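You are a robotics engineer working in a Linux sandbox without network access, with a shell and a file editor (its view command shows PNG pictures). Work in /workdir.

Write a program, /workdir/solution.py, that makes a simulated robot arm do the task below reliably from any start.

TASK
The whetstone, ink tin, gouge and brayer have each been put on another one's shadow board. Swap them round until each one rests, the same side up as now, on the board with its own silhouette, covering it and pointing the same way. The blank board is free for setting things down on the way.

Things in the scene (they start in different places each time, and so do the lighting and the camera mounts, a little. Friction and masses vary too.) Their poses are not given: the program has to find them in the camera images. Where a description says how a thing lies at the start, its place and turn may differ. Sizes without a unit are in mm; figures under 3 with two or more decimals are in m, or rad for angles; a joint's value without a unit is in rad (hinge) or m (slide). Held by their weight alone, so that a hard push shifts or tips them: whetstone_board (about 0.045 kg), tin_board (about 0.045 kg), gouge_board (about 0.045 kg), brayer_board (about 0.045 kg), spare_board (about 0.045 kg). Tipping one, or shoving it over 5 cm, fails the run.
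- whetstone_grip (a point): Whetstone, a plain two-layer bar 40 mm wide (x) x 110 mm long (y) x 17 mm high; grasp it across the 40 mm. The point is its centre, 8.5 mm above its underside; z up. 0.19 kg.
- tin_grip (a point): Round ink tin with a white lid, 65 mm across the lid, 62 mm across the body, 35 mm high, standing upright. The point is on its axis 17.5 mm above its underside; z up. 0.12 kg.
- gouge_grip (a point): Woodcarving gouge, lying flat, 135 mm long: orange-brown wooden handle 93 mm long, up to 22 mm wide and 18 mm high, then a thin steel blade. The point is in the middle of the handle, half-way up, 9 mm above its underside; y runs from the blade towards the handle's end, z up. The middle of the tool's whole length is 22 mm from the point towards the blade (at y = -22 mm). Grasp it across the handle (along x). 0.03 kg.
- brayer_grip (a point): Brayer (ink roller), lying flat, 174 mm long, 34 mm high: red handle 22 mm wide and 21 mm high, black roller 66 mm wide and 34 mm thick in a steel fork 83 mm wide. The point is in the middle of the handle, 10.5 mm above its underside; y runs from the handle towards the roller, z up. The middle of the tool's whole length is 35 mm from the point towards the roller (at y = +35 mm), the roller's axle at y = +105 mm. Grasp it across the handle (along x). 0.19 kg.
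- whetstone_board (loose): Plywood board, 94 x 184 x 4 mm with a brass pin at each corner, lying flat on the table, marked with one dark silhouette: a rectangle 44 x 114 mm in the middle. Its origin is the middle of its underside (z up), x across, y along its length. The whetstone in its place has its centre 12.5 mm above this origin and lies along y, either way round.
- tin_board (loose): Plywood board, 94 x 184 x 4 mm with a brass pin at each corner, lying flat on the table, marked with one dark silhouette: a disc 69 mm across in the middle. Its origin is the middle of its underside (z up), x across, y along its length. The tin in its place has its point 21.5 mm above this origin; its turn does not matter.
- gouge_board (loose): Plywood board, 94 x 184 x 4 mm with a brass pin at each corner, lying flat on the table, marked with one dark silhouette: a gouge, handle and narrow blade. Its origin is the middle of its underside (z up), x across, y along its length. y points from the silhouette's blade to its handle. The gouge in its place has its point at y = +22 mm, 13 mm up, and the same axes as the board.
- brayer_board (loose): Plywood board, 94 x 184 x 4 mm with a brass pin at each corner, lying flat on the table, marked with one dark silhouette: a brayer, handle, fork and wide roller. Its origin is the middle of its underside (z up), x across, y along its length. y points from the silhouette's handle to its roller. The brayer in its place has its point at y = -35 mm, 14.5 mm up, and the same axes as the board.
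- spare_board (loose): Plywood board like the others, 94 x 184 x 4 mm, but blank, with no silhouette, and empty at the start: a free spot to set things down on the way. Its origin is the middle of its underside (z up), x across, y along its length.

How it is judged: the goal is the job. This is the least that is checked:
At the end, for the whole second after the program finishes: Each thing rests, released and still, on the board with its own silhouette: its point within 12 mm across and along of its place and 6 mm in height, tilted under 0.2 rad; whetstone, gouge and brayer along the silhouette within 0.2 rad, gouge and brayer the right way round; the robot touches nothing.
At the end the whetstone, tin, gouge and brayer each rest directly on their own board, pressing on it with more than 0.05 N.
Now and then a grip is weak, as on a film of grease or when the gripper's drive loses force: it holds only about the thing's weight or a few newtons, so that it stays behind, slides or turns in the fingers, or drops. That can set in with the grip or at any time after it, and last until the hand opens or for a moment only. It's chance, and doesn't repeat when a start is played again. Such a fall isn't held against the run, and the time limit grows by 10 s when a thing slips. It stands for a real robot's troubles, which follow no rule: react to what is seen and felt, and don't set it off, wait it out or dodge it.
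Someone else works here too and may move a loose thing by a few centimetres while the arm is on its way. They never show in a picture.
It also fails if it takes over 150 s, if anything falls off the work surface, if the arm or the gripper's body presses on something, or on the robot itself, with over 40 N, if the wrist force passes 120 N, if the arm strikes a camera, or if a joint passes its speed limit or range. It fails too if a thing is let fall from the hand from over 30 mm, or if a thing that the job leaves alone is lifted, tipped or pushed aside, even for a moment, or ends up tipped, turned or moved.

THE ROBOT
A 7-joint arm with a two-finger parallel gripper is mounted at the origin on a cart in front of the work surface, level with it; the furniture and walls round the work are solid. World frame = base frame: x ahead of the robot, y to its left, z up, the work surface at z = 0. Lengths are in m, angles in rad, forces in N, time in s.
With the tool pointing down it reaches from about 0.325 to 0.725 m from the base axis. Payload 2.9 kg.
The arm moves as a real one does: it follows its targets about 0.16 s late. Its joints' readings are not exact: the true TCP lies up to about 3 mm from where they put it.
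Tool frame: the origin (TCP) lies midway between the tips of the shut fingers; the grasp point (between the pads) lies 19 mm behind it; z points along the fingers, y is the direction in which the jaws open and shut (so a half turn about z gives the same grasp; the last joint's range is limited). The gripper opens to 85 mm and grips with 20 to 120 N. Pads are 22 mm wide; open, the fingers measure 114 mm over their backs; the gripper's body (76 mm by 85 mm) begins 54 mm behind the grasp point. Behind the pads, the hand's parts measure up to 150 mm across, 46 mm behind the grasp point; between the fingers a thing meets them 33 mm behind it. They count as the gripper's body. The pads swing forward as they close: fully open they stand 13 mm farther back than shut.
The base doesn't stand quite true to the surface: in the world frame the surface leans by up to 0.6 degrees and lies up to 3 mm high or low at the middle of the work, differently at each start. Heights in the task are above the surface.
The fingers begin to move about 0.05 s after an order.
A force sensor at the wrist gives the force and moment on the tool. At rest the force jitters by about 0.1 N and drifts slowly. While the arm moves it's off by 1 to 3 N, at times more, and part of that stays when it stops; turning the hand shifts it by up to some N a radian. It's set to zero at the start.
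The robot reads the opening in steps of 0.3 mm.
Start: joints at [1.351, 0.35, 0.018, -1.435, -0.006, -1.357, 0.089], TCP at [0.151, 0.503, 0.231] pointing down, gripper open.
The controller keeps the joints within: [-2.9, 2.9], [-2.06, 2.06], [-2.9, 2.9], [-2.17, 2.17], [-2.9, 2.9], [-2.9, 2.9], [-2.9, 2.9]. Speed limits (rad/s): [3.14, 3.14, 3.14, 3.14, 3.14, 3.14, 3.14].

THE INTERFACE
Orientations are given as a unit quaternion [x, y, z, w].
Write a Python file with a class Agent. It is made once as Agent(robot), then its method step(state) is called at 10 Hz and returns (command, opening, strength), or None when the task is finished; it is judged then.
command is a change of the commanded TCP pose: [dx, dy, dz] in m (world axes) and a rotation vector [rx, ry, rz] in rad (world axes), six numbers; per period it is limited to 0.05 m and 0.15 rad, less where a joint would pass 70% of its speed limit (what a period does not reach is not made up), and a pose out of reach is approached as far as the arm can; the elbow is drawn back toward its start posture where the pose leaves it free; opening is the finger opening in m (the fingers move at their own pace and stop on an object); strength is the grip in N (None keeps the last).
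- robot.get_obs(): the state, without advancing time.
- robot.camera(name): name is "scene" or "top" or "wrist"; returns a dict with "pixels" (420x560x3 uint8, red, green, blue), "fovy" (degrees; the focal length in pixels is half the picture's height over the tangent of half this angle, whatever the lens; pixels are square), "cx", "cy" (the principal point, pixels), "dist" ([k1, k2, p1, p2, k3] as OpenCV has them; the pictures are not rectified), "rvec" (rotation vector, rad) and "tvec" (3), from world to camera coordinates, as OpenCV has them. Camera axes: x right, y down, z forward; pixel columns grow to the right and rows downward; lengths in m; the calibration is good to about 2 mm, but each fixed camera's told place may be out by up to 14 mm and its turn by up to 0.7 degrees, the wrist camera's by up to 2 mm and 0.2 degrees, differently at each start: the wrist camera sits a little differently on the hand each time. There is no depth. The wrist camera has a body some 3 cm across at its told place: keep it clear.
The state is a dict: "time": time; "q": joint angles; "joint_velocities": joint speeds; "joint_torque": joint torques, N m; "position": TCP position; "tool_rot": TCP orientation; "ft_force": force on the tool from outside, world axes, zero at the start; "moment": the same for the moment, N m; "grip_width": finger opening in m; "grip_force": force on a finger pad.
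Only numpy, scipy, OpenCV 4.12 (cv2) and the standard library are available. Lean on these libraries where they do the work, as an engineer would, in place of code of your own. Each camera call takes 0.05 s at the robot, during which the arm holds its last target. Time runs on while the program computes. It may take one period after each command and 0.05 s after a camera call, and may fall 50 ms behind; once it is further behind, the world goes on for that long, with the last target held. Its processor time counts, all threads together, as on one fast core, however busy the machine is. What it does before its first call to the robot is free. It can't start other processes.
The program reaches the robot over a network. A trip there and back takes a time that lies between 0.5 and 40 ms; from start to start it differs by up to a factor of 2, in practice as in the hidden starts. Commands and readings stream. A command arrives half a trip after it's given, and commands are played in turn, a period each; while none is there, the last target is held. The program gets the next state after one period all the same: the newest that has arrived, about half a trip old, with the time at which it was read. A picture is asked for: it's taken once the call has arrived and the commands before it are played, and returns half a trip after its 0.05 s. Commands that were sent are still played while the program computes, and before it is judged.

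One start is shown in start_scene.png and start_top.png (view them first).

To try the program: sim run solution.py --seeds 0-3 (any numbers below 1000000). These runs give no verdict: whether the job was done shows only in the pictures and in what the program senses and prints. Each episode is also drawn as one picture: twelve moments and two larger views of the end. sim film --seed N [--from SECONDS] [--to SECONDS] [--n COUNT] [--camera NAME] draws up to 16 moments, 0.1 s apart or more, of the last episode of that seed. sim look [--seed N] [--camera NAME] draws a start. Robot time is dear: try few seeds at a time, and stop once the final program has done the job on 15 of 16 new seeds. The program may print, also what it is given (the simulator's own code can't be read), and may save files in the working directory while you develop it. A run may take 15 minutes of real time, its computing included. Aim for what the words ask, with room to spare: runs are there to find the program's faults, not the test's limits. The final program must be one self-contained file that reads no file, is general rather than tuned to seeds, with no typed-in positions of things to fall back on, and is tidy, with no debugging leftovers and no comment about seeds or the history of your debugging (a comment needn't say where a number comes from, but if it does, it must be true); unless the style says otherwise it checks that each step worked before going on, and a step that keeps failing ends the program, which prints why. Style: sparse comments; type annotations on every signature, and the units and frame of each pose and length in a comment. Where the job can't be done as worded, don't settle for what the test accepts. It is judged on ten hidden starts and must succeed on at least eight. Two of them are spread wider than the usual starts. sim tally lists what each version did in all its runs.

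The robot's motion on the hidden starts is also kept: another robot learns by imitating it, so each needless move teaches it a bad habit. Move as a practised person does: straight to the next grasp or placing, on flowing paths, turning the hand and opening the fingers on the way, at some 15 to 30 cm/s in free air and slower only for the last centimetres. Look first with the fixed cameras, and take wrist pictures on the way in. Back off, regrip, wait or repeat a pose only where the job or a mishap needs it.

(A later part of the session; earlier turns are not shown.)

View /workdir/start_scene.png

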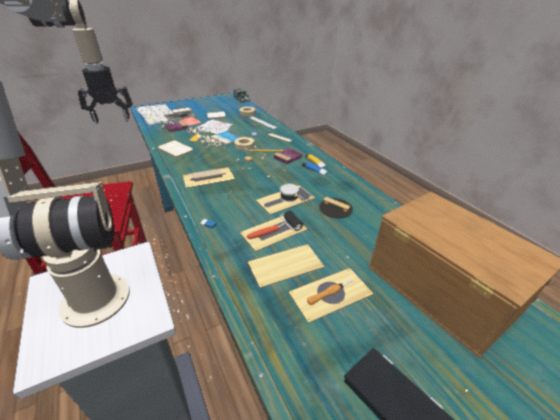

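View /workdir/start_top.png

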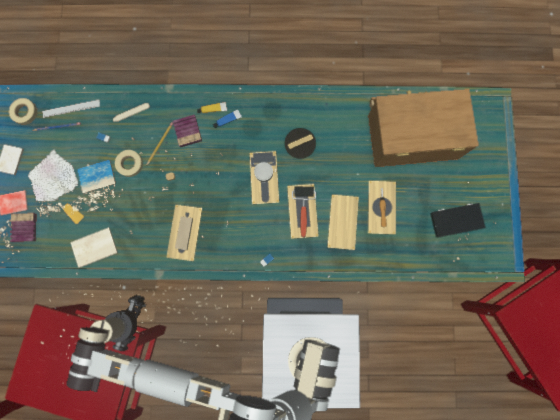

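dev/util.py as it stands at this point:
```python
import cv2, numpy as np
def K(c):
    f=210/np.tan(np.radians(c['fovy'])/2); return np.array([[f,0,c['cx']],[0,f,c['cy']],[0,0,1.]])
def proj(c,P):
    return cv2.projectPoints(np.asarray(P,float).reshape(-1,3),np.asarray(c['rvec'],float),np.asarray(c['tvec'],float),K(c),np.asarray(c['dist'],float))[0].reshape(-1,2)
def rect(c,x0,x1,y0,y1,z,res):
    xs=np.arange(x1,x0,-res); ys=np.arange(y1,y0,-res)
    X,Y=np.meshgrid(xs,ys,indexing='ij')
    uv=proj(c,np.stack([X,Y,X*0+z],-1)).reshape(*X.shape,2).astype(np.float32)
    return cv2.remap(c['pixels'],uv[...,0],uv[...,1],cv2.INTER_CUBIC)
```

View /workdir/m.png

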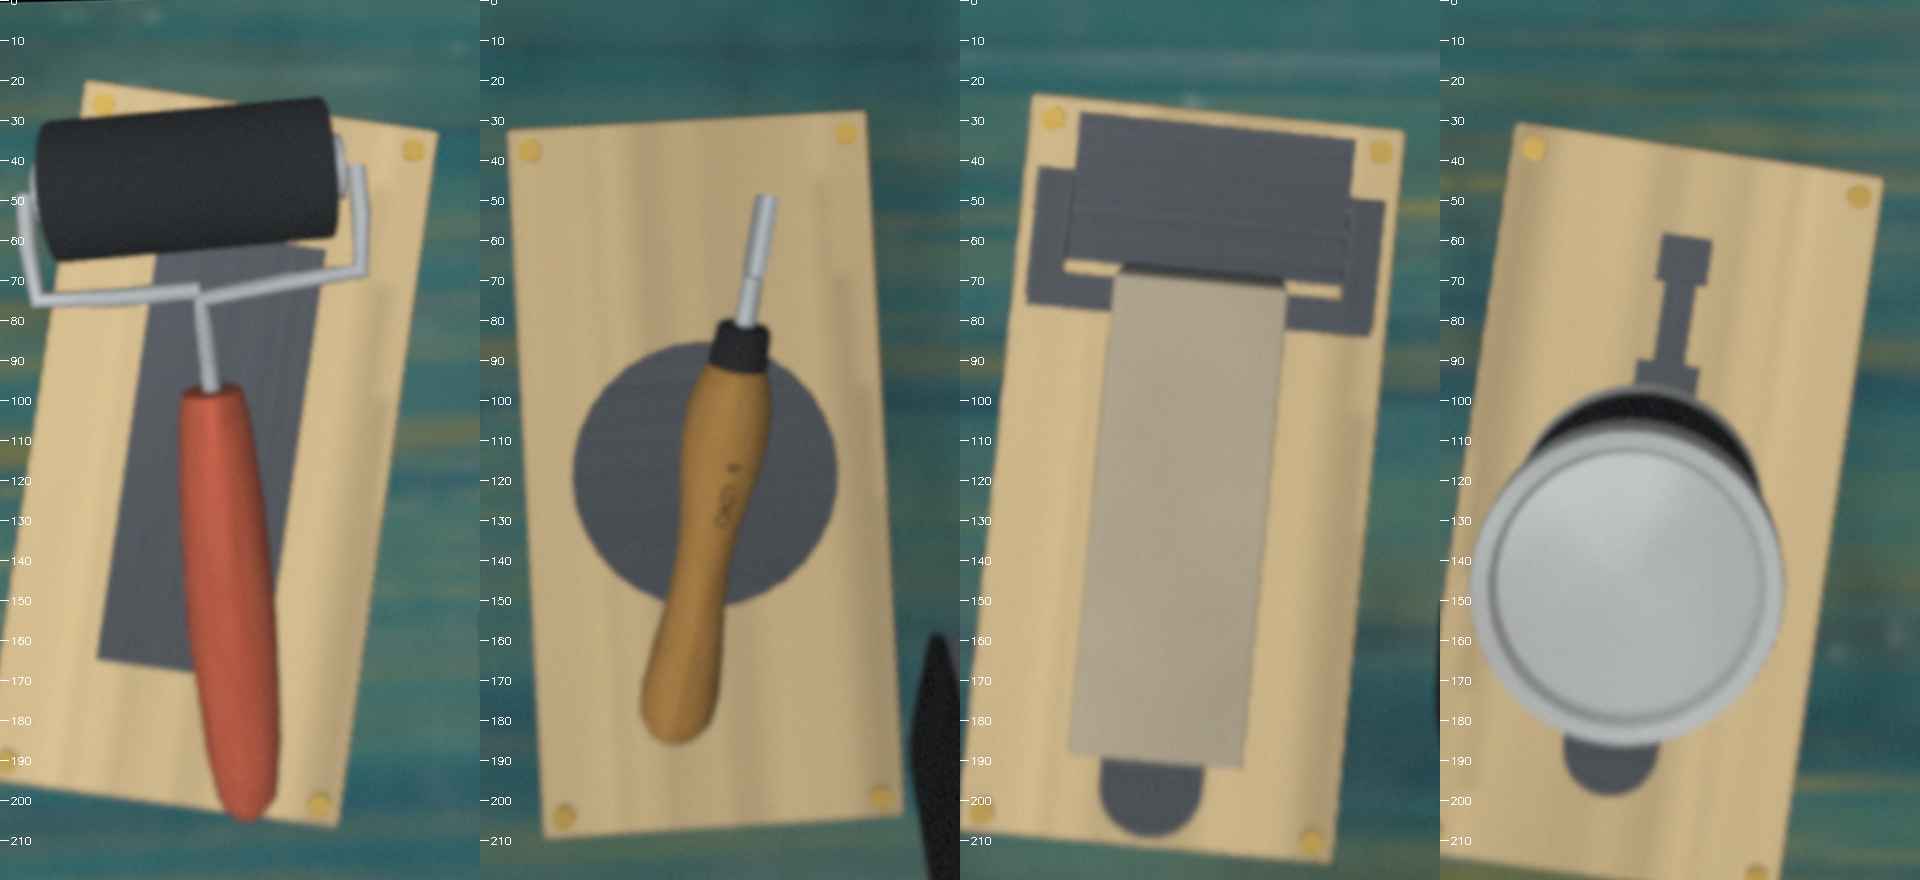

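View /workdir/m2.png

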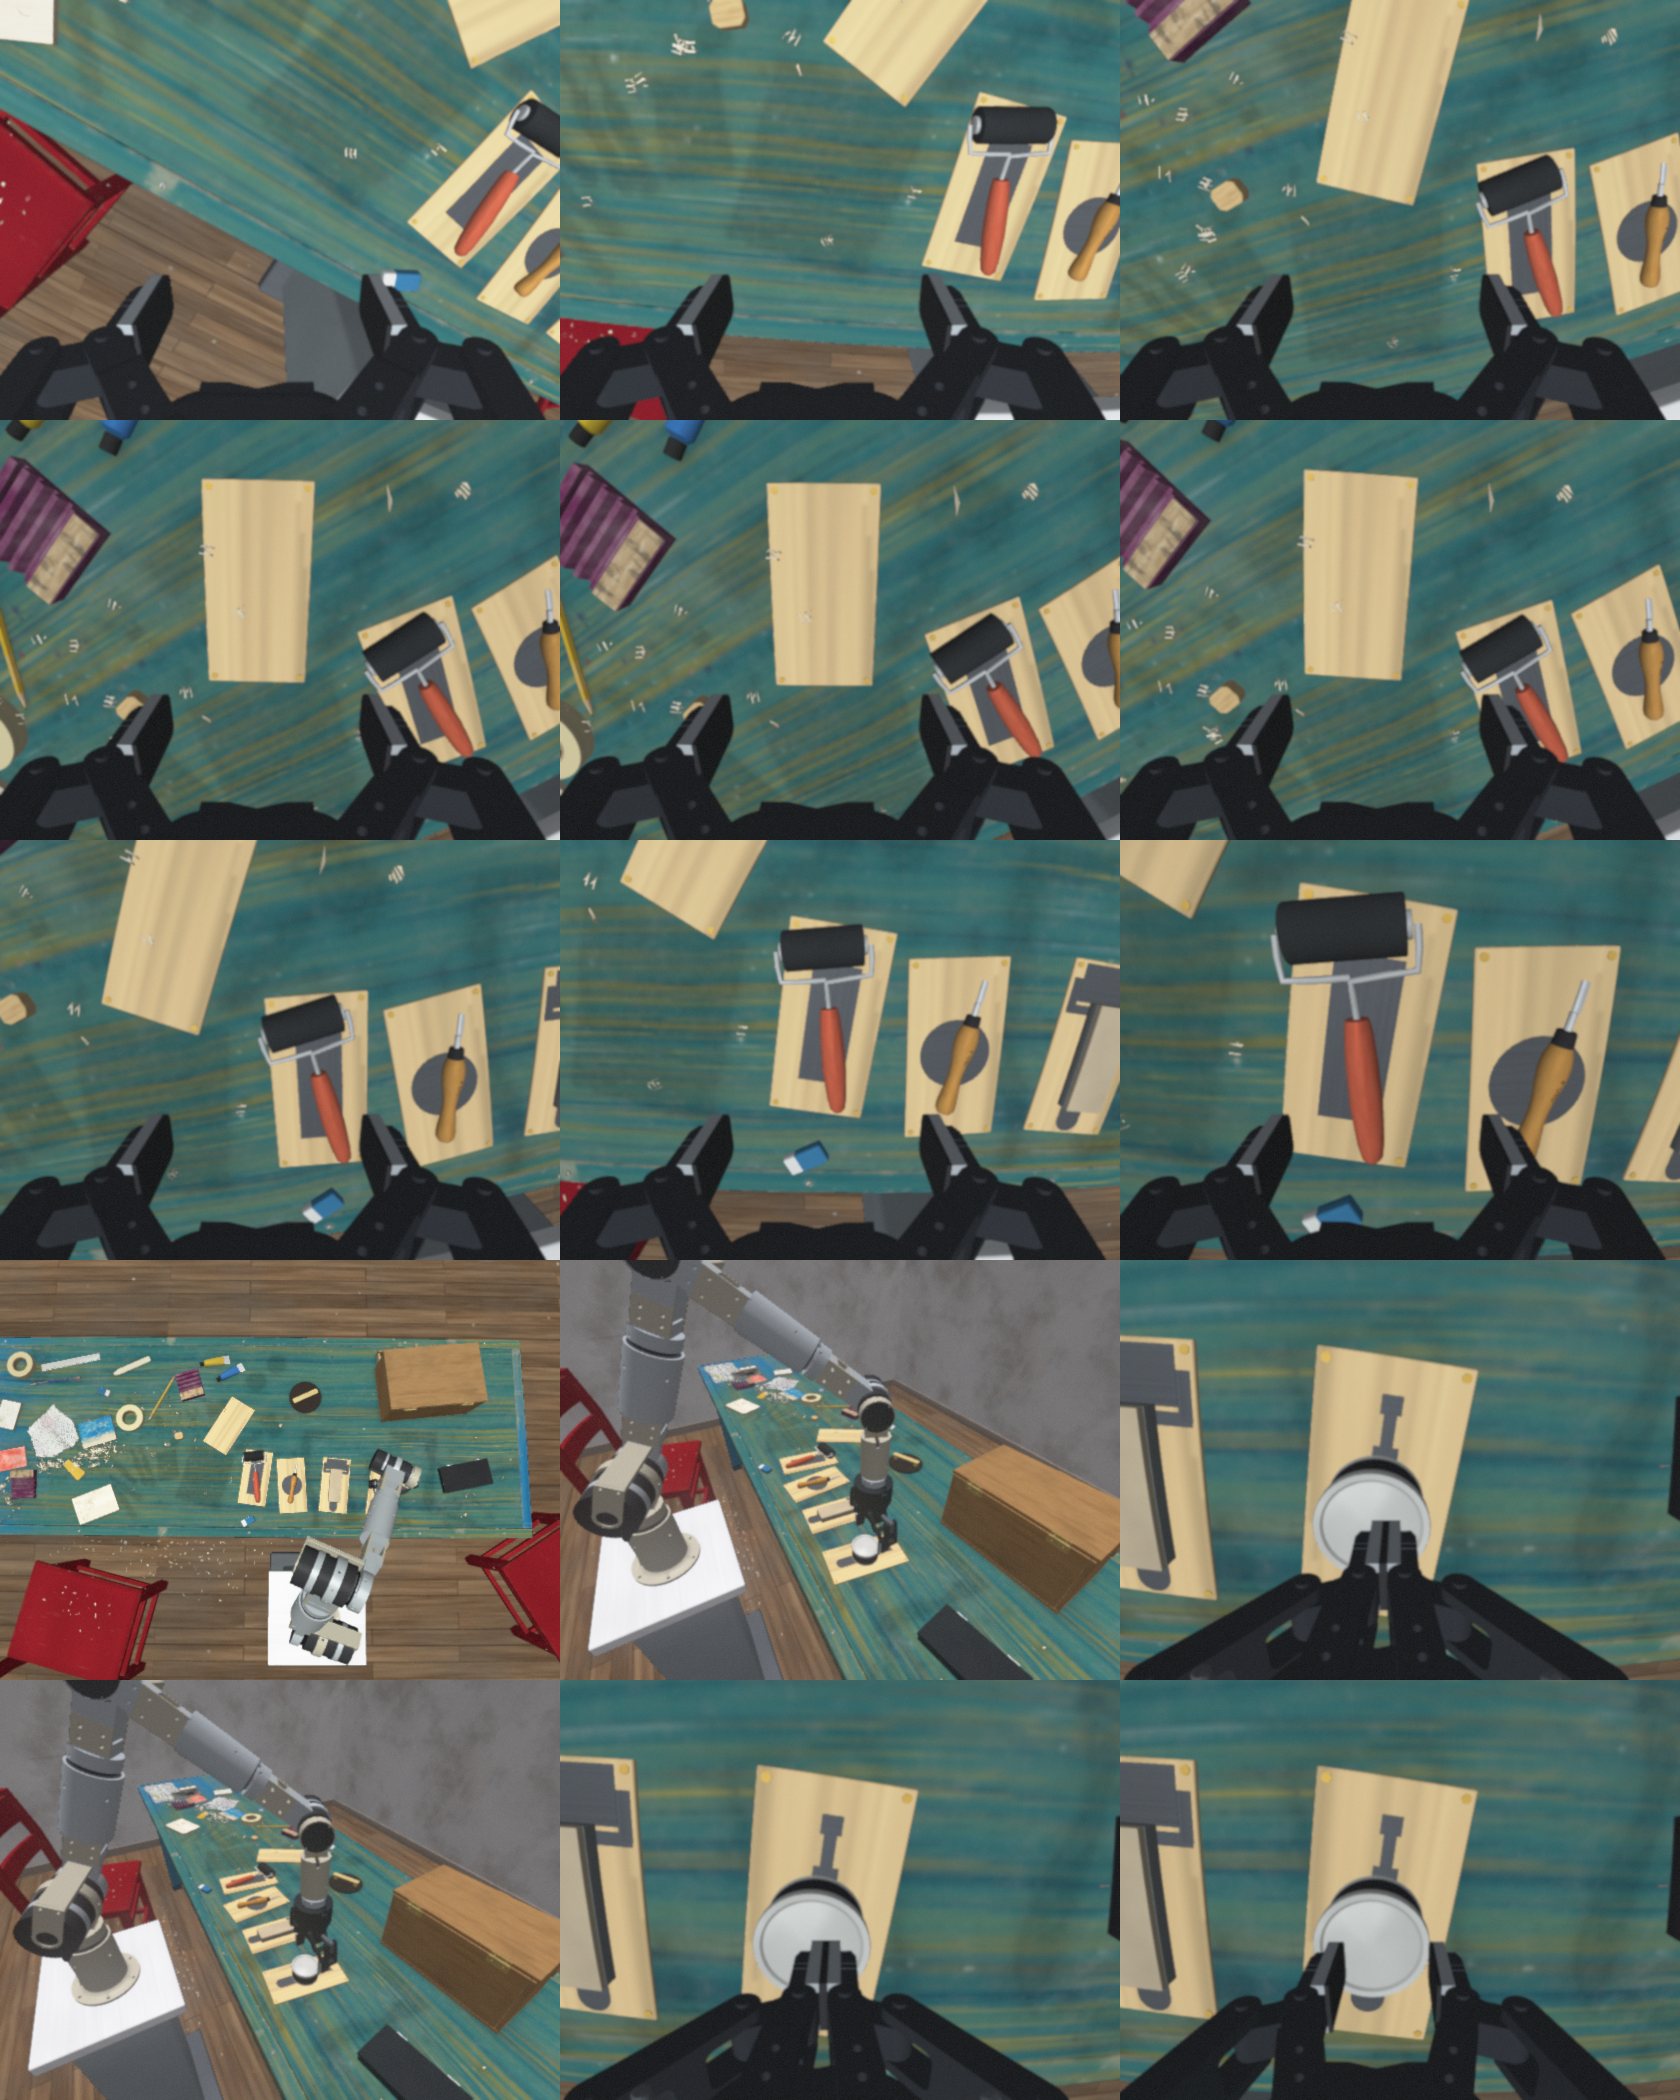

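```bash
cd /workdir; cat > dev/meas2.py <<'E'
import sys;sys.path.insert(0,'dev')
from util import *
import pickle
from scipy.optimize import least_squares
from scipy.spatial.transform import Rotation as R
from scipy.ndimage import map_coordinates
np.set_printoptions(precision=2,suppress=True,linewidth=200)
log,pics=pickle.load(open('data/p1.pkl','rb'))
B={'spare':(.63,.31,-.58),'w':(.455,.205,-.13),'t':(.432,.085,.04),'b':(.43,-.062,-.09),'g':(.418,-.222,-.14)}
pts=[];nr=[]
for s in(-1,1):
    for t in np.linspace(-.085,.085,25): pts.append((t,s*.047,0));nr.append((0,s,0))
    for t in np.linspace(-.04,.04,13): pts.append((s*.092,t,0));nr.append((s,0,0))
pts=np.array(pts);nr=np.array(nr,float)
def W(p,P): return R.from_euler('z',p[2]).apply(P)+[p[0],p[1],p[3]]
def fit(c,p):
    im=c['pixels'].astype(np.float32); F=cv2.GaussianBlur(im[...,0]-im[...,1]*0.5-im[...,2]*.3,(0,0),.7)
    p=np.r_[p,0.]
    for rng in(20,8,4):
        u=proj(c,W(p,pts));n=proj(c,W(p,pts+nr*.001))-u
        t=proj(c,W(p,pts+np.cross(nr,[0,0,1])*.001))-u; t/=np.linalg.norm(t,axis=1)[:,None]; n-=t*(n*t).sum(1)[:,None]; n/=np.linalg.norm(n,axis=1)[:,None]
        s=np.arange(-rng,rng+.01,.25); q=u[:,None]+n[:,None]*s[None,:,None]
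        v=map_coordinates(F,[q[...,1],q[...,0]],order=1,cval=np.nan)
        g=v[:,:-12]-v[:,12:]; ok=np.isfinite(g).all(1); g=np.nan_to_num(g); i=g.argmax(1); ok&=g.max(1)>30
        if ok.sum()<55: return None
        e=u+n*s[i+6][:,None]
        r=least_squares(lambda p:((proj(c,W(p,pts))-e)*n).sum(1)[ok],p,loss='cauchy',x_scale=[.001,.001,.01,.001]);p=r.x
    return p,ok.sum(),np.median(abs(r.fun))
for k,b in B.items():
  for tag,n,c,t0,o in pics:
    if n!='wrist':continue
    r=fit(c,b)
    if r and r[2]<.6: print(k,tag,o['position']*1000,r[0]*1000,r[1],round(r[2],2))
E
python3 dev/meas2.py
```

```text
spare mv [568.   320.26 164.55] [ 636.66  303.06 -555.24    6.38] 59 0.21
spare mv [617.43 300.1  156.06] [ 636.85  303.58 -556.57    6.55] 76 0.24
spare spare [619.49 307.14 153.61] [ 636.73  303.59 -555.19    6.69] 76 0.24
spare mv [593.23 281.91 156.26] [ 636.78  303.31 -555.86    6.41] 76 0.25
spare mv [515.88 237.25 162.51] [ 637.36  301.89 -559.46    7.2 ] 57 0.24
w mv [354.4  414.29 197.82] [ 455.85  210.51 -135.99    7.39] 60 0.23
w mv [472.6  364.98 179.09] [ 456.84  210.47 -137.52    6.55] 71 0.04
w mv [568.   320.26 164.55] [ 458.13  211.32 -137.73    7.1 ] 56 0.24
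w mv [515.88 237.25 162.51] [ 458.54  210.12 -141.06    7.58] 62 0.22
w mv [453.75 204.23 166.28] [ 458.24  209.24 -142.8     7.07] 67 0.25
w brayer16 [446.22 202.43 165.4 ] [ 458.3   208.99 -143.51    7.25] 67 0.24
w brayer10 [446.77 201.68 106.03] [ 458.45  208.34 -144.15    6.46] 67 0.2
w brayer05 [446.47 201.92  60.62] [ 458.58  207.84 -144.21    6.19] 66 0.23
w mv [444.91 182.63  76.28] [ 458.82  207.86 -144.18    6.58] 61 0.24
w mv [439.14 126.59 124.51] [ 459.35  208.21 -146.92    7.46] 64 0.25
w mv [436.58  84.87 161.49] [ 459.71  208.17 -147.39    8.73] 67 0.26
w gouge16 [436.58  81.64 165.52] [ 459.86  208.31 -146.64    8.74] 66 0.27
w gouge10 [436.82  82.07 106.18] [ 459.88  207.15 -148.81    9.09] 59 0.26
t mv [515.88 237.25 162.51] [432.36  87.47  59.52   5.31] 73 0.22
t mv [453.75 204.23 166.28] [432.28  86.54  57.21   5.44] 70 0.24
t brayer16 [446.22 202.43 165.4 ] [432.14  86.25  56.84   4.78] 72 0.24
t brayer10 [446.77 201.68 106.03] [432.34  85.47  55.63   4.86] 68 0.25
t brayer05 [446.47 201.92  60.62] [432.55  84.85  55.3    4.47] 55 0.21
t mv [444.91 182.63  76.28] [432.63  84.95  55.46   4.6 ] 68 0.24
t mv [439.14 126.59 124.51] [432.99  85.61  55.11   5.79] 71 0.21
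t mv [436.58  84.87 161.49] [433.64  86.01  54.7    6.4 ] 76 0.22
t gouge16 [436.58  81.64 165.52] [433.7   86.04  55.27   6.25] 76 0.21
t gouge10 [436.82  82.07 106.18] [433.71  85.21  53.63   6.16] 76 0.24
t gouge05 [436.51  81.95  60.62] [433.75  84.7   53.26   5.64] 76 0.25
t mv [433.71  58.48  74.43] [434.03  84.68  53.17   5.99] 76 0.24
t mv [437.08  -5.52 121.15] [434.98  84.73  55.02   6.96] 69 0.25
t mv [438.9  -59.17 158.04] [435.78  84.16  54.36   8.92] 72 0.38
t stone16 [441.02 -63.61 165.11] [435.81  84.44  53.4    8.65] 73 0.47
t stone10 [441.83 -63.15 106.15] [435.86  83.29  49.48   8.85] 61 0.26
b mv [439.14 126.59 124.51] [433.26 -58.39 -98.61   4.01] 63 0.06
b mv [436.58  84.87 161.49] [433.8  -58.21 -98.31   4.28] 76 0.24
b gouge16 [436.58  81.64 165.52] [433.88 -58.06 -99.15   4.55] 76 0.24
b gouge10 [436.82  82.07 106.18] [433.7  -58.89 -99.28   4.13] 76 0.24
b gouge05 [436.51  81.95  60.62] [ 433.74  -59.43 -100.35    4.12] 66 0.25
b mv [433.71  58.48  74.43] [433.95 -59.62 -99.61   3.88] 70 0.24
b mv [437.08  -5.52 121.15] [ 434.94  -59.37 -100.76    4.56] 72 0.23
b mv [438.9  -59.17 158.04] [435.9  -59.19 -99.44   5.69] 76 0.23
b stone16 [441.02 -63.61 165.11] [ 436.06  -59.19 -100.25    5.86] 76 0.24
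b stone10 [441.83 -63.15 106.15] [ 435.85  -59.85 -100.44    5.28] 76 0.23
b stone05 [441.56 -63.1   60.62] [ 435.73  -60.39 -100.82    4.95] 76 0.25
b mv [438.39 -88.52  74.5 ] [ 436.06  -60.46 -101.15    5.21] 76 0.26
b mv [ 435.14 -163.71  122.55] [ 437.11  -60.73 -101.25    6.76] 70 0.25
b mv [ 430.29 -224.56  161.4 ] [ 438.11  -61.18 -100.1     7.93] 76 0.27
b tin16 [ 431.85 -227.26  165.16] [438.22 -61.21 -99.2    8.12] 76 0.45
b tin10 [ 431.77 -228.36  106.05] [ 437.94  -61.77 -103.95    6.89] 62 0.43
g mv [438.9  -59.17 158.04] [ 420.2  -219.03 -146.97    2.96] 69 0.22
g stone16 [441.02 -63.61 165.11] [ 420.44 -219.02 -146.7     2.96] 68 0.24
g stone10 [441.83 -63.15 106.15] [ 420.11 -219.59 -146.6     3.06] 61 0.24
g mv [ 435.14 -163.71  122.55] [ 421.36 -220.15 -148.84    3.61] 65 0.24
g mv [ 430.29 -224.56  161.4 ] [ 422.44 -220.25 -149.64    4.23] 76 0.24
g tin16 [ 431.85 -227.26  165.16] [ 422.49 -220.19 -148.99    4.29] 76 0.24
g tin10 [ 431.77 -228.36  106.05] [ 422.17 -220.81 -149.73    3.97] 76 0.24
g tin05 [ 431.69 -227.87   60.57] [ 421.91 -221.26 -150.22    3.69] 76 0.25
g shut [ 431.11 -228.09   59.35] [ 421.88 -221.26 -150.19    3.64] 56 0.24
g 40 [ 431.39 -228.18   60.37] [ 421.92 -221.19 -149.99    3.58] 62 0.21
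```

```bash
cd /workdir; cat > dev/col.py <<'E'
import sys;sys.path.insert(0,'dev')
from util import *
import pickle
np.set_printoptions(precision=2,suppress=True,linewidth=200)
log,pics=pickle.load(open('data/p1.pkl','rb'))
P={p[0]:p[2] for p in pics if p[1]=='wrist'}
def feats(im):
    l=np.log(im.astype(np.float32)+4)
    a=l[...,0]-l[...,1]; b=l[...,1]-l[...,2]
    return a,b,l[...,1]
def show(im,s):
    im=cv2.resize(im,None,fx=s,fy=s,interpolation=cv2.INTER_CUBIC) if s!=1 else im
    a,b,v=feats(im)
    f=lambda x,lo,hi: cv2.applyColorMap(np.clip((x-lo)/(hi-lo)*255,0,255).astype(np.uint8),cv2.COLORMAP_TURBO)
    return np.hstack([im[...,::-1],f(a,-.5,.5),f(a+b,-.2,1.0)])
o=[show(cv2.imread(f'looks/top_{i}.png')[130:270,150:430,::-1].copy(),2) for i in (23,25,26,14)]+[show(P['stone16']['pixels'][50:330],1)]
cv2.imwrite('m.png',np.vstack(o))
# k-means style summary: pixels near boards
for i in range(48):
    im=cv2.imread(f'looks/top_{i}.png')[140:255,160:425,::-1]
    a,b,v=feats(im)
    teal=(a<-.25); wood=(a>.02)&(a<.25)&(b>.15)&(b<.5)&(v>4.6)
    wood=cv2.erode(wood.astype(np.uint8),np.ones((5,5)))>0
    vw=np.median(v[wood])
    er=lambda m,k:cv2.erode(m.astype(np.uint8),np.ones((k,k)))>0
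    white=er((abs(a)<.08)&(abs(b)<.1)&(v>vw-.3),7)
    grey=er((abs(a)<.12)&(b<.05)&(b>-.2)&(v<vw-.5)&(v>vw-1.25),3)
    red=er((a>.5)&(b<.4),3); org=er((a>.2)&(a<.55)&(b>.5),2)
    m=lambda k:np.array([np.median(x[k]) for x in (a,b,v-vw)])
    print(i,'%.0f'%np.exp(vw),'teal',m(teal),'wood',m(wood)[:2],'white',m(white),'grey',m(grey),'red',m(red),'org',m(org))
E
python3 dev/col.py 2>/dev/null
```

View /workdir/m.png

```text
0 221 teal [-0.43  0.08 -0.62] wood [0.08 0.29] white [-0.    0.03  0.05] grey [-0.05 -0.03 -0.73] red [ 0.7   0.28 -0.72] org [ 0.29  0.56 -0.37]
1 220 teal [-0.42  0.11 -0.63] wood [0.06 0.32] white [-0.02  0.04  0.01] grey [-0.09 -0.05 -0.76] red [ 0.71  0.3  -0.78] org [ 0.3   0.58 -0.41]
2 217 teal [-0.42  0.09 -0.59] wood [0.09 0.3 ] white [0.   0.03 0.04] grey [-0.05 -0.06 -0.83] red [ 0.71  0.29 -0.74] org [ 0.3   0.57 -0.35]
3 208 teal [-0.42  0.06 -0.57] wood [0.11 0.29] white [0.   0.02 0.12] grey [-0.03 -0.05 -0.72] red [ 0.7   0.27 -0.68] org [ 0.3   0.55 -0.32]
4 202 teal [-0.44  0.07 -0.62] wood [0.1  0.32] white [-0.01  0.03  0.01] grey [-0.07  0.   -0.85] red [ 0.72  0.28 -0.76] org [ 0.3   0.56 -0.37]
5 185 teal [-0.45  0.06 -0.53] wood [0.14 0.28] white [-0.01  0.02  0.1 ] grey [-0.04 -0.06 -0.85] red [ 0.71  0.28 -0.68] org [ 0.29  0.55 -0.29]
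6 173 teal [-0.39  0.07 -0.47] wood [0.14 0.26] white [-0.01  0.03  0.11] grey [-0.03 -0.04 -0.76] red [ 0.66  0.25 -0.6 ] org [ 0.28  0.53 -0.29]
7 201 teal [-0.42  0.08 -0.6 ] wood [0.15 0.28] white [0.   0.04 0.02] grey [-0.04 -0.05 -0.9 ] red [ 0.72  0.28 -0.74] org [ 0.3   0.57 -0.35]
8 195 teal [-0.43  0.06 -0.55] wood [0.11 0.26] white [-0.01  0.01  0.08] grey [-0.06 -0.06 -0.84] red [ 0.71  0.27 -0.7 ] org [ 0.3   0.56 -0.29]
9 210 teal [-0.43  0.06 -0.66] wood [0.09 0.3 ] white [-0.01  0.02 -0.04] grey [-0.04 -0.08 -0.98] red [ 0.71  0.27 -0.8 ] org [ 0.3   0.56 -0.41]
10 225 teal [-0.39  0.08 -0.58] wood [0.08 0.26] white [-0.    0.02  0.03] grey [-0.06 -0.01 -0.69] red [ 0.67  0.26 -0.7 ] org [ 0.3   0.52 -0.36]
11 195 teal [-0.45  0.06 -0.55] wood [0.12 0.3 ] white [0.   0.03 0.11] grey [-0.02 -0.07 -0.73] red [ 0.71  0.28 -0.65] org [ 0.3   0.56 -0.29]
12 198 teal [-0.43  0.08 -0.61] wood [0.11 0.33] white [0.   0.04 0.01] grey [-0.04 -0.04 -0.92] red [ 0.72  0.29 -0.77] org [ 0.3   0.57 -0.36]
13 188 teal [-0.38  0.08 -0.5 ] wood [0.16 0.26] white [-0.01  0.03  0.1 ] grey [-0.03 -0.04 -0.69] red [ 0.66  0.26 -0.63] org [ 0.29  0.53 -0.26]
14 213 teal [-0.44  0.07 -0.53] wood [0.09 0.28] white [0.   0.02 0.09] grey [-0.03 -0.03 -0.8 ] red [ 0.72  0.28 -0.69] org [ 0.31  0.56 -0.37]
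15 185 teal [-0.37  0.07 -0.49] wood [0.14 0.28] white [-0.    0.03  0.1 ] grey [-0.06  0.   -0.72] red [ 0.65  0.26 -0.61] org [ 0.29  0.52 -0.26]
16 213 teal [-0.43  0.08 -0.57] wood [0.08 0.29] white [-0.01  0.03  0.05] grey [-0.02 -0.06 -0.9 ] red [ 0.7   0.28 -0.72] org [ 0.29  0.57 -0.35]
17 173 teal [-0.39  0.07 -0.49] wood [0.11 0.26] white [-0.02  0.02  0.11] grey [-0.05 -0.04 -0.76] red [ 0.65  0.26 -0.61] org [ 0.28  0.53 -0.26]
18 207 teal [-0.42  0.09 -0.59] wood [0.13 0.3 ] white [-0.01  0.03  0.08] grey [-0.04 -0.05 -0.77] red [ 0.71  0.29 -0.75] org [ 0.3   0.56 -0.42]
19 212 teal [-0.41  0.06 -0.63] wood [0.08 0.3 ] white [-0.01  0.02 -0.02] grey [-0.06 -0.02 -0.86] red [ 0.65  0.26 -0.75] org [ 0.3   0.56 -0.4 ]
20 197 teal [-0.4   0.08 -0.6 ] wood [0.11 0.31] white [-0.01  0.04  0.02] grey [-0.06  0.01 -0.76] red [ 0.6   0.25 -0.68] org [ 0.29  0.56 -0.33]
21 207 teal [-0.4   0.07 -0.67] wood [0.09 0.3 ] white [ 0.    0.03 -0.05] grey [-0.02 -0.05 -0.89] red [ 0.66  0.26 -0.78] org [ 0.29  0.52 -0.43]
22 205 teal [-0.44  0.06 -0.65] wood [0.09 0.29] white [-0.01  0.03 -0.02] grey [-0.07 -0.05 -0.86] red [ 0.71  0.28 -0.79] org [ 0.29  0.56 -0.4 ]
23 240 teal [-0.42  0.09 -0.69] wood [0.05 0.28] white [nan nan nan] grey [-0.01 -0.05 -0.87] red [ 0.68  0.29 -0.73] org [ 0.31  0.57 -0.5 ]
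24 200 teal [-0.41  0.08 -0.52] wood [0.12 0.32] white [-0.01  0.04  0.1 ] grey [-0.04 -0.06 -0.84] red [ 0.68  0.28 -0.65] org [ 0.3   0.56 -0.27]
25 159 teal [-0.39  0.06 -0.42] wood [0.13 0.24] white [-0.01  0.02  0.17] grey [-0.06 -0.02 -0.66] red [ 0.66  0.25 -0.56] org [ 0.29  0.52 -0.19]
26 196 teal [-0.39  0.08 -0.49] wood [0.15 0.26] white [0.01 0.04 0.11] grey [-0.03 -0.03 -0.68] red [ 0.68  0.28 -0.61] org [ 0.3   0.54 -0.25]
27 199 teal [-0.43  0.07 -0.51] wood [0.12 0.28] white [-0.01  0.03  0.11] grey [-0.04 -0.04 -0.77] red [ 0.7   0.28 -0.67] org [ 0.29  0.56 -0.28]
28 201 teal [-0.42  0.09 -0.6 ] wood [0.13 0.33] white [0.   0.05 0.02] grey [-0.04  0.   -0.91] red [ 0.72  0.29 -0.75] org [ 0.3   0.58 -0.38]
29 221 teal [-0.45  0.06 -0.63] wood [0.09 0.28] white [-0.    0.03 -0.01] grey [-0.04 -0.04 -0.82] red [ 0.71  0.28 -0.8 ] org [ 0.3   0.57 -0.39]
30 202 teal [-0.4   0.07 -0.61] wood [0.12 0.32] white [0.   0.03 0.01] grey [-0.02 -0.02 -0.89] red [ 0.71  0.27 -0.76] org [ 0.3   0.53 -0.38]
31 180 teal [-0.43  0.06 -0.57] wood [0.16 0.26] white [-0.01  0.02  0.06] grey [-0.03 -0.09 -0.84] red [ 0.72  0.28 -0.72] org [ 0.3   0.56 -0.32]
32 166 teal [-0.44  0.06 -0.49] wood [0.15 0.28] white [0.01 0.03 0.14] grey [-0.01 -0.06 -0.7 ] red [ 0.74  0.28 -0.63] org [ 0.32  0.57 -0.26]
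33 207 teal [-0.44  0.08 -0.63] wood [0.1  0.32] white [ 0.    0.04 -0.01] grey [-0.03 -0.03 -0.78] red [ 0.71  0.29 -0.79] org [ 0.31  0.57 -0.41]
34 207 teal [-0.36  0.07 -0.55] wood [0.11 0.25] white [-0.02  0.03  0.01] grey [-0.03 -0.01 -0.74] red [ 0.61  0.25 -0.67] org [ 0.27  0.51 -0.36]
35 197 teal [-0.38  0.07 -0.52] wood [0.11 0.27] white [-0.02  0.02  0.06] grey [-0.05 -0.03 -0.69] red [ 0.62  0.25 -0.65] org [ 0.27  0.51 -0.32]
36 183 teal [-0.4   0.07 -0.48] wood [0.12 0.28] white [-0.01  0.03  0.11] grey [-0.04 -0.04 -0.67] red [ 0.66  0.26 -0.6 ] org [ 0.29  0.54 -0.28]
37 190 teal [-0.43  0.09 -0.53] wood [0.15 0.28] white [0.   0.05 0.09] grey [-0.03 -0.05 -0.85] red [ 0.72  0.3  -0.67] org [ 0.31  0.58 -0.28]
38 188 teal [-0.41  0.08 -0.6 ] wood [0.1  0.31] white [-0.01  0.04 -0.01] grey [-0.03 -0.05 -0.84] red [ 0.67  0.27 -0.73] org [ 0.29  0.55 -0.39]
39 199 teal [-0.43  0.07 -0.51] wood [0.12 0.28] white [-0.01  0.03  0.11] grey [-0.07 -0.02 -0.77] red [ 0.71  0.28 -0.67] org [ 0.29  0.56 -0.26]
40 181 teal [-0.41  0.07 -0.57] wood [0.15 0.27] white [-0.01  0.03  0.04] grey [-0.06  0.   -0.82] red [ 0.68  0.27 -0.69] org [ 0.29  0.53 -0.34]
41 218 teal [-0.36  0.07 -0.63] wood [0.11 0.29] white [0.   0.03 0.02] grey [-0.02  0.   -0.79] red [ 0.57  0.25 -0.66] org [ 0.29  0.52 -0.37]
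42 179 teal [-0.39  0.08 -0.49] wood [0.13 0.3 ] white [-0.01  0.04  0.11] grey [-0.07 -0.01 -0.67] red [ 0.65  0.26 -0.59] org [ 0.28  0.53 -0.25]
43 197 teal [-0.44  0.06 -0.54] wood [0.14 0.28] white [-0.01  0.03  0.08] grey [-0.06 -0.06 -0.82] red [ 0.71  0.29 -0.7 ] org [ 0.3   0.56 -0.31]
44 198 teal [-0.44  0.06 -0.65] wood [0.11 0.32] white [-0.01  0.03 -0.03] grey [-0.05 -0.04 -0.96] red [ 0.72  0.28 -0.81] org [ 0.3   0.57 -0.42]
45 206 teal [-0.44  0.08 -0.68] wood [0.1  0.34] white [-0.01  0.05  0.  ] grey [-0.02 -0.05 -0.82] red [ 0.7   0.29 -0.78] org [ 0.29  0.57 -0.41]
46 195 teal [-0.42  0.08 -0.53] wood [0.1 0.3] white [-0.01  0.03  0.09] grey [-0.04 -0.02 -0.69] red [ 0.7   0.28 -0.68] org [ 0.29  0.57 -0.3 ]
47 215 teal [-0.42  0.08 -0.68] wood [0.1 0.3] white [ 0.    0.04 -0.04] grey [-0.04 -0.05 -0.93] red [ 0.72  0.28 -0.83] org [ 0.31  0.57 -0.43]
```

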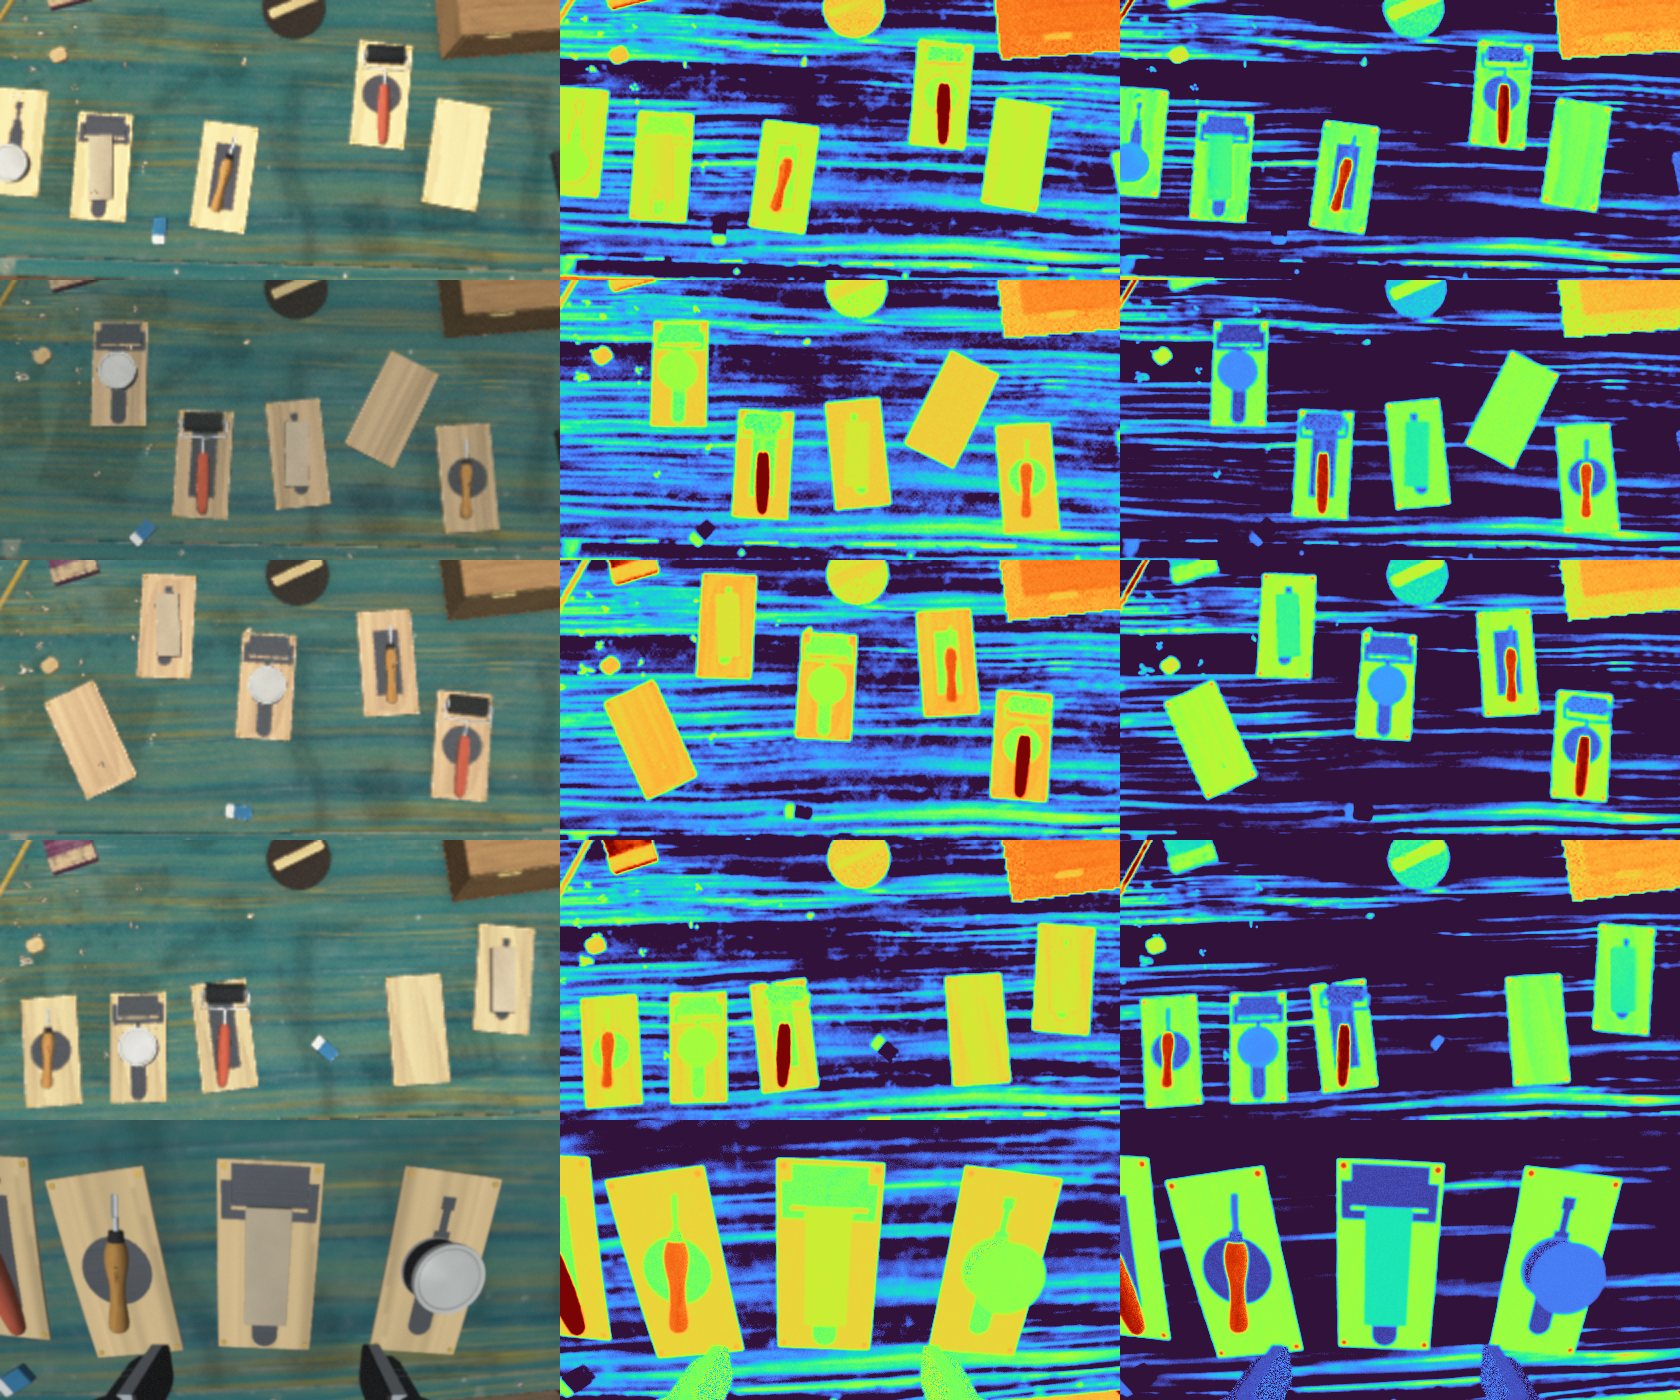

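```bash
cd /workdir; cat > dev/lag.py <<'E'
import sys;sys.path.insert(0,'dev')
from util import *
import pickle
from scipy.optimize import least_squares
from scipy.spatial.transform import Rotation as R
np.set_printoptions(precision=2,suppress=True,linewidth=200)
log,pics=pickle.load(open('data/p1.pkl','rb'))
t=np.array([l[0]['time'] for l in log]); m=np.array([l[0]['position'] for l in log]); c=np.array([l[1] for l in log])
# command i plays over the last 0.1 s before state i+1
kt=[];kp=[];prev=m[0]
for i in range(len(t)-1):
    kt+=[t[i+1]-.1+1e-6,t[i+1]];kp+=[prev,c[i]];prev=c[i]
kt=np.array(kt);kp=np.array(kp)
def model(p):
    d,tau=p[:2]; s=np.linspace(0,6*tau,40); w=np.exp(-s/tau); w/=w.sum()
    return np.stack([np.interp(t[:,None]-d-s,kt,kp[:,k])@w for k in range(3)],1)+p[2:]
r=least_squares(lambda p:(model(p)-m)[8:].ravel(),[.08,.08,0,0,0]);print(r.x*1000)
e=(m-model(r.x))*1000
for i in range(0,110,2): print('%.2f'%t[i],e[i],(R.from_quat(log[i][0]['tool_rot'])*R.from_quat(log[i][2]).inv()).as_rotvec()*1000)
P={p[0]:p[2] for p in pics if p[1]=='wrist'}
for tag,cx,cy,z,fn in [('brayer05',.44,.2,.0062+.0105,lambda a,b:a>.42),('gouge05',.435,.085,.0056+.009,lambda a,b:(b>.42)&(a>.17))]:
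    im=rect(P[tag],cx-.1,cx+.1,cy-.035,cy+.035,z,.00025); l=np.log(im+4.); k=fn(l[...,0]-l[...,1],l[...,1]-l[...,2])
    n,lab,st,_=cv2.connectedComponentsWithStats(k.astype(np.uint8)); q=np.argwhere(lab==1+st[1:,4].argmax())*.25
    q-=q.mean(0); v=np.linalg.svd(q,full_matrices=False)[2]; v[0]*=-np.sign(v[0,0]); q=q@v.T; q[:,0]-=(q[:,0].max()+q[:,0].min())/2
    print(tag,q[:,0].max(),[(y,round(float(np.ptp(q[abs(q[:,0]-y)<.5,1])),1)) for y in range(-52,53,4) if (abs(q[:,0]-y)<.5).any()])
E
python3 dev/lag.py
```

```text
[87.88 76.78  1.6   1.36  5.25]
0.00 [-1.6  -1.36 -5.25] [-0.02  0.06  9.27]
0.31 [-2.37 -1.   -4.83] [-0.14 -1.04 75.08]
0.51 [-0.2   0.47 -1.99] [  3.92  -6.68 147.88]
0.76 [1.22 0.88 1.21] [ 10.86  -7.02 198.62]
0.96 [2.04 0.2  2.57] [ 11.18  -9.37 245.08]
1.21 [ 3.68 -4.12 -0.46] [  2.07  -5.69 257.34]
1.41 [-0.19 -1.16 -0.41] [  0.31  -5.78 284.83]
1.66 [ 2.82 -3.04 -0.32] [ -0.36  -8.42 262.15]
1.86 [ 0.02  0.17 -0.16] [ -2.16  -8.94 257.04]
2.12 [ 1.83 -3.19 -0.  ] [ -5.46  -8.77 203.61]
2.32 [ 1.03 -3.29  0.52] [ -9.02  -9.87 162.  ]
2.57 [ 1.52 -4.54  0.11] [-5.39 -9.02 82.79]
2.77 [-0.47 -2.18 -0.  ] [-5.15 -8.24 19.99]
3.02 [ 0.25 -1.54  0.22] [-5.76 -8.69 -3.48]
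3.22 [-2.06  5.08 -1.23] [-6.85 -7.45 -5.76]
3.47 [-1.29  0.54 -2.49] [ -8.56  -5.65 -82.71]
3.67 [-0.19 -2.55 -1.16] [  -7.04   -7.5  -155.48]
3.92 [ 0.58 -3.71 -0.27] [  -5.32   -8.77 -182.35]
4.12 [ 1.55 -2.98  0.85] [  -3.3   -10.09 -176.32]
4.38 [-0.05 -1.38  1.14] [  -3.25   -8.06 -110.72]
4.58 [ 1.03 -0.7   1.41] [ -2.35  -8.37 -34.03]
4.83 [0.64 0.05 0.51] [ -1.06 -10.19  -2.41]
5.03 [-0.21  0.85  0.19] [ -0.85 -10.56   1.63]
5.28 [-0.03  1.63  0.74] [  2.09 -15.54   2.87]
5.47 [0.53 0.84 1.49] [  0.68 -16.36   1.47]
5.67 [0.46 0.04 3.07] [ -1.95 -14.95   2.1 ]
5.88 [0.33 0.23 1.55] [ -1.2  -13.29   0.95]
6.13 [0.21 0.4  0.09] [ -0.57 -12.27   0.6 ]
6.33 [ 0.17  0.53 -1.21] [ -0.34 -11.87  -0.03]
6.53 [-0.31  0.33 -0.19] [ -1.08 -10.11  -0.95]
6.73 [-0.19  0.36  0.66] [ -0.78 -10.69  -0.7 ]
6.93 [-0.09  0.51  0.41] [ -0.24 -11.21   4.38]
7.18 [-0.13  0.69 -1.27] [ -0.83 -10.12  36.36]
7.38 [-0.46  0.46 -1.04] [-1.78 -8.76 65.55]
7.63 [-0.12 -0.3   1.  ] [ -1.82 -10.54  74.31]
7.83 [-0.67 -1.02  0.57] [-3.4  -9.52 70.5 ]
8.08 [-1.37 -3.26 -0.49] [-4.34 -6.48 40.22]
8.28 [-0.26 -1.02 -0.42] [-2.56 -9.52  9.61]
8.54 [-0.55  0.49 -0.35] [-1.08 -9.43 -2.76]
8.74 [-0.17  0.1   0.15] [ -2.15 -10.41  -2.9 ]
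8.99 [2.66 1.32 2.68] [  0.13 -19.91  -0.7 ]
9.19 [1.84 2.44 2.55] [ -3.82 -18.32   5.75]
9.39 [1.11 2.95 4.02] [ -4.87 -16.     8.25]
9.59 [0.48 1.4  1.86] [ -3.92 -13.19   3.25]
9.84 [0.27 0.49 0.17] [ -3.24 -11.85   0.6 ]
10.04 [ 0.23  0.41 -1.21] [ -3.23 -11.41  -1.1 ]
10.24 [-0.29  0.34 -0.15] [-3.56 -9.56 -0.9 ]
10.44 [-0.19  0.34  0.68] [ -3.46 -10.14  -0.64]
10.64 [-0.07  0.56  0.41] [ -2.82 -10.81  -3.33]
10.89 [ 0.15  0.14 -0.95] [ -2.46 -10.3  -21.09]
11.09 [-3.6   0.55 -2.86] [ -1.99  -1.33 -35.83]
11.35 [-3.53  1.6  -2.88] [  0.61  -1.07 -41.11]
11.55 [-2.77  1.85 -3.26] [  1.01  -2.08 -39.09]
11.80 [-3.   -1.42 -3.64] [  2.14  -2.44 -32.1 ]
12.00 [-2.9  -0.51 -4.12] [  1.87  -3.42 -13.98]
brayer05 53.59021105123059 [(-52, 8.0), (-48, 13.1), (-44, 14.6), (-40, 15.8), (-36, 17.1), (-32, 17.6), (-28, 18.1), (-24, 18.6), (-20, 19.1), (-16, 19.6), (-12, 20.4), (-8, 20.9), (-4, 21.1), (0, 20.9), (4, 20.9), (8, 21.0), (12, 20.6), (16, 20.6), (20, 20.4), (24, 19.9), (28, 19.6), (32, 18.9), (36, 18.4), (40, 17.9), (44, 17.3), (48, 15.9), (52, 14.3)]
gouge05 46.86996826757544 [(-44, 12.2), (-40, 16.5), (-36, 17.6), (-32, 17.3), (-28, 16.9), (-24, 16.0), (-20, 15.1), (-16, 14.2), (-12, 12.9), (-8, 12.5), (-4, 12.3), (0, 12.0), (4, 12.7), (8, 13.1), (12, 14.5), (16, 16.0), (20, 17.3), (24, 18.4), (28, 19.3), (32, 19.6), (36, 19.4), (40, 18.1), (44, 16.1)]
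```

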